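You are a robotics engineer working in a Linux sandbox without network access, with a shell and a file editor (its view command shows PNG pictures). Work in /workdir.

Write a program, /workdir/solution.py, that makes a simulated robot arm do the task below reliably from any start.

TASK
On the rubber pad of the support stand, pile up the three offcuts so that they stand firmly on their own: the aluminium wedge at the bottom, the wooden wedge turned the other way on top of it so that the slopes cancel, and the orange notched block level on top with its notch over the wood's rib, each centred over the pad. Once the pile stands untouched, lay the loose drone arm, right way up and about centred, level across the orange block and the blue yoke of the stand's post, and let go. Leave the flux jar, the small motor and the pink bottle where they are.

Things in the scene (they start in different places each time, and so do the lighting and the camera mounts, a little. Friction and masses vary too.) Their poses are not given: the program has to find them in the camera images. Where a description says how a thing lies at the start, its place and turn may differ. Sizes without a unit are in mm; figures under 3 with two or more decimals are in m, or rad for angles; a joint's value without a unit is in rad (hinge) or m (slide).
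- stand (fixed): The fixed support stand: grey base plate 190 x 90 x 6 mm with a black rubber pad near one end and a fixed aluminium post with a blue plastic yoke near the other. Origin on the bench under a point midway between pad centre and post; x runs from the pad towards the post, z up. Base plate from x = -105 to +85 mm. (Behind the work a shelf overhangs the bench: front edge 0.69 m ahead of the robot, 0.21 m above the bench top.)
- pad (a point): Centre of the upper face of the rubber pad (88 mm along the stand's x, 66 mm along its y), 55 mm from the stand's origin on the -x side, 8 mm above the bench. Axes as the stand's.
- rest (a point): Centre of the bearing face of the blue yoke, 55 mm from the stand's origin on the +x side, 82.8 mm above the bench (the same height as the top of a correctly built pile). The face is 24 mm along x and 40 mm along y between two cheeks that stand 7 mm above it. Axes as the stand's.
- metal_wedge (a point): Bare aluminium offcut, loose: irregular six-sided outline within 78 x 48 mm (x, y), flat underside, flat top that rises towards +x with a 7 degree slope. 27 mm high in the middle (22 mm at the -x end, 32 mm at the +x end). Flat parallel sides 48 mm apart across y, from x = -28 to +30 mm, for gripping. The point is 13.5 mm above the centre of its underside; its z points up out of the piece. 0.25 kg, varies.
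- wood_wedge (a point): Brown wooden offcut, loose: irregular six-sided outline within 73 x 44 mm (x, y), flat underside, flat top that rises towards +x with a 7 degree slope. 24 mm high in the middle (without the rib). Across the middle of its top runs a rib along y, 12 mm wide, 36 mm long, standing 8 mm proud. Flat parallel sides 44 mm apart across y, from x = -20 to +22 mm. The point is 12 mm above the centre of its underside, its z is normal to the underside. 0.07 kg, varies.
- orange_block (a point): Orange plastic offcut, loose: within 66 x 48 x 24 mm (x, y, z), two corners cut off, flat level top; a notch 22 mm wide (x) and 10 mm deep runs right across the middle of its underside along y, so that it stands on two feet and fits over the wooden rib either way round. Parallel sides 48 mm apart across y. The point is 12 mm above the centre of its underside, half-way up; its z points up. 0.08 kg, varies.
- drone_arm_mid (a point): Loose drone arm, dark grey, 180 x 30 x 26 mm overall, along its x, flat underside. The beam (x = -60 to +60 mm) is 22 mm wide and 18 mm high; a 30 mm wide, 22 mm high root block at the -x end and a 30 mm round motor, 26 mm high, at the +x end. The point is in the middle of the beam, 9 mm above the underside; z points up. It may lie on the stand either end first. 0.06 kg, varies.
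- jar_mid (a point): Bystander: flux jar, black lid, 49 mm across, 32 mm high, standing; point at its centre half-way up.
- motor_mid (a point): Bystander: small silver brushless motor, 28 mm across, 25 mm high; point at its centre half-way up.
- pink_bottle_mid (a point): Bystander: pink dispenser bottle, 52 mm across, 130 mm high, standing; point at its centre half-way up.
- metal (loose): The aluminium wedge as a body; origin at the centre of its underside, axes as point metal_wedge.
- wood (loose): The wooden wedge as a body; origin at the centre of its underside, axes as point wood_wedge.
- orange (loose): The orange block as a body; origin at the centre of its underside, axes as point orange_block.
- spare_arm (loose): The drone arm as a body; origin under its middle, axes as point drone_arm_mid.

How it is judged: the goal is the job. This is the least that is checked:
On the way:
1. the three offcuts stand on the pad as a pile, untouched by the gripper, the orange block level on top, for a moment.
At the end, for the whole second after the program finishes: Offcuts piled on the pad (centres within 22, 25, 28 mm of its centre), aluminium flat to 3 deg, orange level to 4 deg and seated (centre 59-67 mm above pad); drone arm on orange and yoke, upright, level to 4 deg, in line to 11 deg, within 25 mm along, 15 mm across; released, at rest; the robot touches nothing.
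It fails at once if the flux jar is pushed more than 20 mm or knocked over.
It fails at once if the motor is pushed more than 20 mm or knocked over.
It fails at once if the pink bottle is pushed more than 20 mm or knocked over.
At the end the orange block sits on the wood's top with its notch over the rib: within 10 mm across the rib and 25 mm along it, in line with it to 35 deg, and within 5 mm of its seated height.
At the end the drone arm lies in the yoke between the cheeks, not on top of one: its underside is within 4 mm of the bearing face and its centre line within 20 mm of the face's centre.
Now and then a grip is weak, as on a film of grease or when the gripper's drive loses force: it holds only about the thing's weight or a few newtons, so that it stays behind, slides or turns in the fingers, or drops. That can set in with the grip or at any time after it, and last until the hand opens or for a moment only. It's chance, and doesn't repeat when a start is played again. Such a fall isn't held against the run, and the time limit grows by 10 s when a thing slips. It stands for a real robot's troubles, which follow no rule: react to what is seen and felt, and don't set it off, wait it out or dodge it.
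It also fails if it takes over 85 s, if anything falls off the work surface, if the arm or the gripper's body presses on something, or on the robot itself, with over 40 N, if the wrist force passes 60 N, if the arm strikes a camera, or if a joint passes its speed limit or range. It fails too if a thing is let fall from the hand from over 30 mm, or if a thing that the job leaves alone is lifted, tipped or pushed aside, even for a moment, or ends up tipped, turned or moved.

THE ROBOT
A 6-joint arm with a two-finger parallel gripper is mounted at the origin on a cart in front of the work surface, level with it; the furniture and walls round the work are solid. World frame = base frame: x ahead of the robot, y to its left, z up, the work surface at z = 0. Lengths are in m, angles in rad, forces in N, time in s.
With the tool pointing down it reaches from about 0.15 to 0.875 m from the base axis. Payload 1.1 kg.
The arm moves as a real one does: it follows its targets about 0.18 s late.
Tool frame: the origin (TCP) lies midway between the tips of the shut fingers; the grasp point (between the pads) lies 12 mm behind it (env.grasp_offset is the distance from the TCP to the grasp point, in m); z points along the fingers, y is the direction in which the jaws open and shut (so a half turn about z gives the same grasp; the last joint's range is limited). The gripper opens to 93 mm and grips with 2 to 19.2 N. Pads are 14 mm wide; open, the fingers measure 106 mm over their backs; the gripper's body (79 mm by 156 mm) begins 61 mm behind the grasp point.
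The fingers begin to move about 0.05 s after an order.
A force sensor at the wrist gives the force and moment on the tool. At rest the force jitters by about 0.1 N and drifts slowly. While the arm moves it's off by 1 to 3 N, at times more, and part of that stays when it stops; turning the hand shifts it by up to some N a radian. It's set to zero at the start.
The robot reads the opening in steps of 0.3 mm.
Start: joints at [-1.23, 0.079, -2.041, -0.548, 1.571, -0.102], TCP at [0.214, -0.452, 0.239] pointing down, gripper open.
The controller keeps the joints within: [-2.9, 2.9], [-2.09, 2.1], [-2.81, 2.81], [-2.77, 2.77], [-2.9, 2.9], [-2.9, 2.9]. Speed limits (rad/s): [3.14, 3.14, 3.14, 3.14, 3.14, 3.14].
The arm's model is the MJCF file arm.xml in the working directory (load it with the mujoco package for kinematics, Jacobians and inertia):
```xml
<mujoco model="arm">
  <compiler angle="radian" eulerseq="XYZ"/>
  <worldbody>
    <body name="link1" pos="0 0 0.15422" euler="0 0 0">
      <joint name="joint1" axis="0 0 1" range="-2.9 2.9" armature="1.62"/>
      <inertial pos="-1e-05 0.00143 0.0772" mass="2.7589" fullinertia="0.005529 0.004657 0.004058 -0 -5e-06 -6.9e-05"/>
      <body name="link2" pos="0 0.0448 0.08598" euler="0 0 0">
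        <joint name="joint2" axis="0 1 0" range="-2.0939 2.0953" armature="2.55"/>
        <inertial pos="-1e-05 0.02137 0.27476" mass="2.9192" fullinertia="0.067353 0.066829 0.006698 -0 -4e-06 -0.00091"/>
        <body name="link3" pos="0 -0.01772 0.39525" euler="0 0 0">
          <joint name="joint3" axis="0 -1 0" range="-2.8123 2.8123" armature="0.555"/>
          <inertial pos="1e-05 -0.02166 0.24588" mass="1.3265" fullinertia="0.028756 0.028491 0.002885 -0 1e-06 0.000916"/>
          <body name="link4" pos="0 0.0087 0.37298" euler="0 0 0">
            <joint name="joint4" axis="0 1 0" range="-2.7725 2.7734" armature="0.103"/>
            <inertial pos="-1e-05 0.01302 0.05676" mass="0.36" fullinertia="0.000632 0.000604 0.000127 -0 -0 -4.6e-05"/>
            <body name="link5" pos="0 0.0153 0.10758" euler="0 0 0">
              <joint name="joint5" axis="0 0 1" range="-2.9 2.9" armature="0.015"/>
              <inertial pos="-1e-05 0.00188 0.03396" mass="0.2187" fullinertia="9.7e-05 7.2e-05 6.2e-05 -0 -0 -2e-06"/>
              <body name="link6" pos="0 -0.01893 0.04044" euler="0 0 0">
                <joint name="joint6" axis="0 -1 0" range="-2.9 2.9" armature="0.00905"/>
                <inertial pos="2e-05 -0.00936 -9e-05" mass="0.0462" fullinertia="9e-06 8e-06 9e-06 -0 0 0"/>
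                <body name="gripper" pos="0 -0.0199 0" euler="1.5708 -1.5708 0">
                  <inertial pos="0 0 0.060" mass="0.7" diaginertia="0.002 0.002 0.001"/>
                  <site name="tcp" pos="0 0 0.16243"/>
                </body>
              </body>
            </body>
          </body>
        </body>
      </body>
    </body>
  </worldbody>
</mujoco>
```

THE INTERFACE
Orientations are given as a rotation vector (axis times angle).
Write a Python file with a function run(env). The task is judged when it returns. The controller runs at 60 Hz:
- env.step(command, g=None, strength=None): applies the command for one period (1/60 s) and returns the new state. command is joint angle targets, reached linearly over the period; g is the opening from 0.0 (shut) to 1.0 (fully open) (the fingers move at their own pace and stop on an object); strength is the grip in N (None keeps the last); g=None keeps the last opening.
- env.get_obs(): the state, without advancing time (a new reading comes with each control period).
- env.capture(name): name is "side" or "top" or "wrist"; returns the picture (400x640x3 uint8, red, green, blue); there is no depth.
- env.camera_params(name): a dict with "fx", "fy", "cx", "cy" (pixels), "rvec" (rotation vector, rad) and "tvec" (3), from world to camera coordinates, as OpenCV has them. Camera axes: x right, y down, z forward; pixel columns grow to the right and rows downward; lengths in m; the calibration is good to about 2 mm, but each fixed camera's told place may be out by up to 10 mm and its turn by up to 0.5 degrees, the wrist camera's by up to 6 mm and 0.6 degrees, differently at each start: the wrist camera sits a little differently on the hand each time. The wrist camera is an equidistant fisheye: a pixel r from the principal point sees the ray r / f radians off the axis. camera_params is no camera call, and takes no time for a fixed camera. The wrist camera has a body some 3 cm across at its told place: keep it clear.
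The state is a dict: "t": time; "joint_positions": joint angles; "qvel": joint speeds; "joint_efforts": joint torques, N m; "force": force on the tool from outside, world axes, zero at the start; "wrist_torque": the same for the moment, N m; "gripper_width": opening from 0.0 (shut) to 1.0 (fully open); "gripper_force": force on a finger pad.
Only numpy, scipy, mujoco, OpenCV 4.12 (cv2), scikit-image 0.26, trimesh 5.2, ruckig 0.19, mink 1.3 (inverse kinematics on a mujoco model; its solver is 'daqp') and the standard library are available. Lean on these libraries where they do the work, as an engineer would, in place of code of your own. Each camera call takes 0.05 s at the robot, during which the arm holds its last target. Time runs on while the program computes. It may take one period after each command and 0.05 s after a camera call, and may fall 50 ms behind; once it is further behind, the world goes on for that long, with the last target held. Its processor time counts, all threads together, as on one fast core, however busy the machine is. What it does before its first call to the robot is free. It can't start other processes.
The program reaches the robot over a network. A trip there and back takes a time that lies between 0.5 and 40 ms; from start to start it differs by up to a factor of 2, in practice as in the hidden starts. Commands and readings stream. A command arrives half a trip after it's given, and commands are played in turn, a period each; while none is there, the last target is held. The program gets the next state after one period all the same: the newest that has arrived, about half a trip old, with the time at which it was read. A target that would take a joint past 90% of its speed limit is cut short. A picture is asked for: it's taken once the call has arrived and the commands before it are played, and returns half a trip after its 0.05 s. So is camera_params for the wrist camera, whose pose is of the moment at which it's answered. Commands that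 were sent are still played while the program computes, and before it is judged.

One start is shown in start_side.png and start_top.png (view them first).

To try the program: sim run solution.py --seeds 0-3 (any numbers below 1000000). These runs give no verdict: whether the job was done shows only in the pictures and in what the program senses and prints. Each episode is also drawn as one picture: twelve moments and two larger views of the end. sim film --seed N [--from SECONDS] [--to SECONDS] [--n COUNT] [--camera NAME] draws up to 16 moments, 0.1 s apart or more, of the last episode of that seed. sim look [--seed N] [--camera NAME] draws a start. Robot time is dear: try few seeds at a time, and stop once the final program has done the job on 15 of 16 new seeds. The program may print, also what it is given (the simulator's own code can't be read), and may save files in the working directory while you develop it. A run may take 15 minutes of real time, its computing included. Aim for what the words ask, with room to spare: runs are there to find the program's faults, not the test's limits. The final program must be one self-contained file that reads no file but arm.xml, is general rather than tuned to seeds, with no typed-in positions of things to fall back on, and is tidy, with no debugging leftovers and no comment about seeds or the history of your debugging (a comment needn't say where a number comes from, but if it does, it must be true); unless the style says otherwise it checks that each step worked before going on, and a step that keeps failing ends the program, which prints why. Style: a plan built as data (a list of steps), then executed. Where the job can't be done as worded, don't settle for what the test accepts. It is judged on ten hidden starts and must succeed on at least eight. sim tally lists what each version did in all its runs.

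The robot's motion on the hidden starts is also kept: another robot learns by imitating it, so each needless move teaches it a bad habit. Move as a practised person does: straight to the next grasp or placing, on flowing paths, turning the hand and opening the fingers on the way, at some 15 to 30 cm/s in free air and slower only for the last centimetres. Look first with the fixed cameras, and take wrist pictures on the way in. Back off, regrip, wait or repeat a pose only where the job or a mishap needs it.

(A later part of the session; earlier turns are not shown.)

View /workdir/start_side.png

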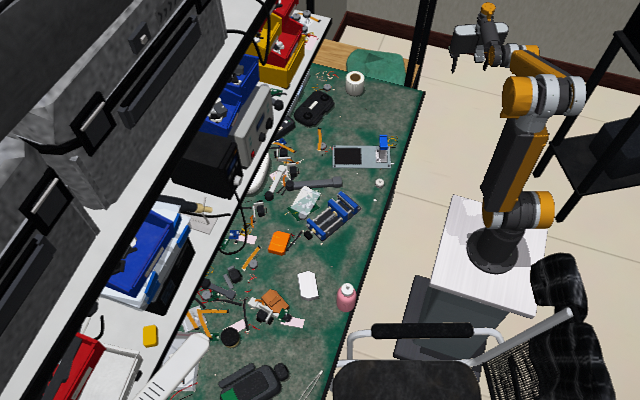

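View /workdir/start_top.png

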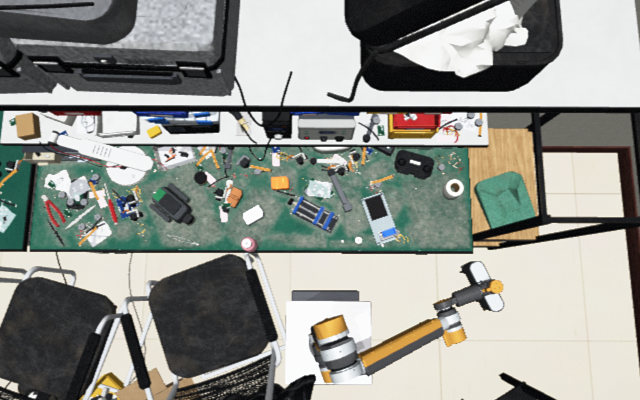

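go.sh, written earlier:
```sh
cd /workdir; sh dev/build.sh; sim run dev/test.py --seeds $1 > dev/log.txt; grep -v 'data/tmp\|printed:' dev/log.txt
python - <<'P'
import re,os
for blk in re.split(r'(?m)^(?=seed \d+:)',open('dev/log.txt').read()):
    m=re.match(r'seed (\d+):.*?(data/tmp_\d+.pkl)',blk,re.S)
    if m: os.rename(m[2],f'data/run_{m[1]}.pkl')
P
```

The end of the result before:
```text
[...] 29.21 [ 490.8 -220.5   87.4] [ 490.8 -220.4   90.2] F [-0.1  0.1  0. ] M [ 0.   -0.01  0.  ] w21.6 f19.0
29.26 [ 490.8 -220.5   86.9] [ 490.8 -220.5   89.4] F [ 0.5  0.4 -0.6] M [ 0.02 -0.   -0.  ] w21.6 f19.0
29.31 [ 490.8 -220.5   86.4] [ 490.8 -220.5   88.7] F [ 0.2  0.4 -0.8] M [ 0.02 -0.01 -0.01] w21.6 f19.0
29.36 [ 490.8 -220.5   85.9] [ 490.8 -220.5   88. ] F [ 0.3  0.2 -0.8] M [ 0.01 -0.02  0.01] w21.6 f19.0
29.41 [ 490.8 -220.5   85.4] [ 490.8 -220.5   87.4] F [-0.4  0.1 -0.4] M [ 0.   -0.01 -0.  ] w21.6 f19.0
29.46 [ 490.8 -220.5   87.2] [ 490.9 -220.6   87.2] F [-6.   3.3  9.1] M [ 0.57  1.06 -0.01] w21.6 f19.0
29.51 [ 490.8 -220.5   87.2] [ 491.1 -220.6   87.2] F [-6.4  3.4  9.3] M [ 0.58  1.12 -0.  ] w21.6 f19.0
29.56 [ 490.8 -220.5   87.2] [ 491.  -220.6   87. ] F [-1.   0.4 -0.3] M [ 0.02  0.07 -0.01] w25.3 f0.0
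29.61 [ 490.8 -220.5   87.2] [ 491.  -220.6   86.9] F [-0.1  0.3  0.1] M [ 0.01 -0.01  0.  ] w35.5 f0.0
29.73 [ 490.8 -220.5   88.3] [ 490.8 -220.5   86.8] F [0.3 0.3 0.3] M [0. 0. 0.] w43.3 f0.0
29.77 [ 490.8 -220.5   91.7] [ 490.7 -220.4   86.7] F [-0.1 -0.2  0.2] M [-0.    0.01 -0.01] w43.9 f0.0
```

```bash
cd /workdir; cat > dev/ed.py <<'E'
def ed(f,*pairs):
    f=f'dev/{f}.py';s=open(f).read()
    for a,b in zip(pairs[::2],pairs[1::2]):
        assert s.count(a)>=1,(f,a)
        s=s.replace(a,b)
    open(f,'w').write(s)
def between(f,a,b,new):
    f=f'dev/{f}.py';s=open(f).read();i=s.index(a);j=s.index(b,i) if b else len(s)
    open(f,'w').write(s[:i]+new+s[j:])
E
PYTHONPATH=dev python - <<'E'
from ed import *
ed('p2_shapes','PALM = Prism(box(-50, 19, -90, 90), -90, -52)','JAW_SLIDE = Prism(box(-15, 15, -25, 25), -75, -57)\nPALM = Prism(box(-50, 19, -80, 80), -90, -76)','JAW = Prism(box(-10, 10, -7, 7), -75, 2)','JAW = Prism(box(-9, 9, -6, 6), -75, 2)',
 '17.5, NOT_GREEN','17.5, SLATE','21.5, NOT_GREEN','21.5, SLATE','25.5, NOT_GREEN','25.5, SLATE')
ed('p1_geom','\n\nclass Prism','''SLATE = NOT_GREEN + (Cue((0, 1, -1), -0.7, -0.15, 0.3), Cue((-0.3, -0.4, -0.3), -5.6, -4.3, 0.45))


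class Prism''')
ed('p3_track','''[(JAW, tool @ pose(side * (view.opening / 2 + 0.005) * Y)) for side in (1, -1)]''','''[(prism, tool @ pose(side * (view.opening / 2 + out) * Y))
                                        for prism, out in ((JAW, 0.005), (JAW_SLIDE, 0.024)) for side in (1, -1)]''')
ed('p5_job','(0, -0.22, 0.22, -0.44, 0.44)','(0, -0.15, 0.15, -0.3, 0.3, -0.45, 0.45)','unloaded < 2.0','unloaded < 1.5','-0.01 * PERIOD','-0.006 * PERIOD','self.posts(name), 0.01)','self.posts(name), 0.006)','robot.settle(0.005)','robot.settle(0.0035)',
 'pose((robot.hand - robot.target)[2, 3] * Z)','pose(((robot.hand - robot.target)[2, 3] + 0.3 * MM) * Z)')
ed('p4_motion','(2.4 + 30 * end_speed)','(2.9 + 20 * end_speed)','WRIST_RANGE = 2.75','WRIST_RANGE = 2.78')
ed('p5_job','WRIST_RANGE + 0.11','WRIST_RANGE + 0.08')
E
cat > dev/sum.py <<'E'
import sys;sys.path.insert(0,'dev')
from show import *
lib.OVERLAY=False
for s in sys.argv[1:]:
    d=load(s);print('== seed',s,'end %.1f'%d['log'][-1][2]['t']);cur=None;line=''
    for n in d['notes']:
        if isinstance(n,int):
            r=d['recs'][n]
            if r[2]==cur:line+=' %.2f/%d'%(r[3].quality,r[4])
        elif not n.startswith(' '):
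            if line:print(line)
            line=n;cur=next((k for k in WIDTHS if k in n),None)
        elif 'grasp cost' in n:line+=' awk'+n.split('awk')[1]
        elif 'path' in n:line+=' h'+n.split()[1]
        elif 'look' not in n and 'gripped' not in n:line+=' |'+' '.join(n.split())
    print(line)
    L=[l for l in d['log'] if l[1]==0];w=[(round(b[2]['t'],2),round(a[2]['gripper_force'],1),round(b[2]['gripper_force'],1)) for a,b in zip(L,L[1:]) if b[2]['gripper_force']<a[2]['gripper_force']-3 and b[2]['t']-a[2]['t']<.3]
    if w:print('   FORCE DROPS',w[:8])
E
sh dev/go.sh 2,3,5,6,11,12,19,21 ; python dev/sum.py 2 3 5 6 11 12 19 21
```

```text
seed 2: stopped at 4.11 s: the arm or the gripper's body pressed on something with over 40 N (gripper body/arm wrist3 on iron_lead_c0) (4.11 s, 0.33 s of it while the program computed)
  peaks (forces smoothed over 0.04 s; joint_speed as a share of its limit): {'wrist_N': 46.73, 'joint_speed': 0.24}
seed 3: ran (21.98 s, 0.37 s of it while the program computed)
  peaks (forces smoothed over 0.04 s; joint_speed as a share of its limit): {'wrist_N': 7.44, 'joint_speed': 0.41}
    st):
      File "/workdir/dev/test.py", line 1063, in run
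        try: _run(e); ok = True
             ~~~~^^^
      File "/workdir/dev/test.py", line 1013, in run
        job.place(name)
        ~~~~~~~~~^^^^^^
      File "/workdir/dev/test.py", line 983, in place
        if self.travel(path, options, [name, "stand", *self.placed], (path.left - 0.11, 0.14, 0.04), 0.015):
           ~~~~~~~~~~~^^^^^^^^^^^^^^^^^^^^^^^^^^^^^^^^^^^^^^^^^^^^^^^^^^^^^^^^^^^^^^^^^^^^^^^^^^^^^^^^^^^^^
      File "/workdir/dev/test.py", line 901, in travel
        self.feel(path)
        ~~~~~~~~~^^^^^^
      File "/workdir/dev/test.py", line 921, in feel
        raise Mishap(f"the {held} slipped out of the fingers")
    program.Mishap: the orange slipped out of the fingers
    
seed 5: ran (32.17 s, 0.47 s of it while the program computed)
  peaks (forces smoothed over 0.04 s; joint_speed as a share of its limit): {'wrist_N': 6.39, 'joint_speed': 0.3}
seed 6: ran (18.14 s, 0.4 s of it while the program computed)
  peaks (forces smoothed over 0.04 s; joint_speed as a share of its limit): {'wrist_N': 3.81, 'joint_speed': 0.33}
    Traceback (most recent call last):
      File "/workdir/dev/test.py", line 1063, in run
        try: _run(e); ok = True
             ~~~~^^^
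      File "/workdir/dev/test.py", line 1013, in run
        job.place(name)
        ~~~~~~~~~^^^^^^
      File "/workdir/dev/test.py", line 986, in place
        raise Mishap(f"found no way to turn the {name} into its place")
    program.Mishap: found no way to turn the wood into its place
    
seed 11: ran (35.77 s, 0.36 s of it while the program computed)
  peaks (forces smoothed over 0.04 s; joint_speed as a share of its limit): {'wrist_N': 3.77, 'joint_speed': 0.33}
seed 12: ran (18.11 s, 0.28 s of it while the program computed)
  peaks (forces smoothed over 0.04 s; joint_speed as a share of its limit): {'wrist_N': 2.81, 'joint_speed': 0.44}
    Traceback (most recent call last):
      File "/workdir/dev/test.py", line 1063, in run
        try: _run(e); ok = True
             ~~~~^^^
      File "/workdir/dev/test.py", line 1013, in run
        job.place(name)
        ~~~~~~~~~^^^^^^
      File "/workdir/dev/test.py", line 986, in place
        raise Mishap(f"found no way to turn the {name} into its place")
    program.Mishap: found no way to turn the wood into its place
    
seed 19: ran (22.87 s, 0.27 s of it while the program computed)
  peaks (forces smoothed over 0.04 s; joint_speed as a share of its limit): {'wrist_N': 4.98, 'joint_speed': 0.38}
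    st):
      File "/workdir/dev/test.py", line 1063, in run
        try: _run(e); ok = True
             ~~~~^^^
      File "/workdir/dev/test.py", line 1013, in run
        job.place(name)
        ~~~~~~~~~^^^^^^
      File "/workdir/dev/test.py", line 983, in place
        if self.travel(path, options, [name, "stand", *self.placed], (path.left - 0.11, 0.14, 0.04), 0.015):
           ~~~~~~~~~~~^^^^^^^^^^^^^^^^^^^^^^^^^^^^^^^^^^^^^^^^^^^^^^^^^^^^^^^^^^^^^^^^^^^^^^^^^^^^^^^^^^^^^
      File "/workdir/dev/test.py", line 901, in travel
        self.feel(path)
        ~~~~~~~~~^^^^^^
      File "/workdir/dev/test.py", line 921, in feel
        raise Mishap(f"the {held} slipped out of the fingers")
    program.Mishap: the orange slipped out of the fingers
    
seed 21: stopped at 13.49 s: the arm or the gripper's body pressed on something with over 40 N (gripper body/arm wrist3 on iron_lead_c0) (13.49 s, 0.25 s of it while the program computed)
  peaks (forces smoothed over 0.04 s; joint_speed as a share of its limit): {'wrist_N': 44.16, 'joint_speed': 0.25}
seed 2 drawn, picture: /workdir/pics/film_36_2.png
seed 3 drawn, picture: /workdir/pics/film_36_3.png
seed 5 drawn, picture: /workdir/pics/film_36_5.png
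seed 6 drawn, picture: /workdir/pics/film_36_6.png
seed 11 drawn, picture: /workdir/pics/film_36_11.png
seed 12 drawn, picture: /workdir/pics/film_36_12.png
seed 19 drawn, picture: /workdir/pics/film_36_19.png
seed 21 drawn, picture: /workdir/pics/film_36_21.png
8 run
Traceback (most recent call last):
  File "/workdir/dev/sum.py", line 5, in <module>
    d=load(s);print('== seed',s,'end %.1f'%d['log'][-1][2]['t']);cur=None;line=''
  File "/workdir/dev/show.py", line 4, in load
    d=pickle.load(open(f'data/run_{s}.pkl','rb'));vs={};out=[]
                  ~~~~^^^^^^^^^^^^^^^^^^^^^^^^^^
FileNotFoundError: [Errno 2] No such file or directory: 'data/run_2.pkl'
```

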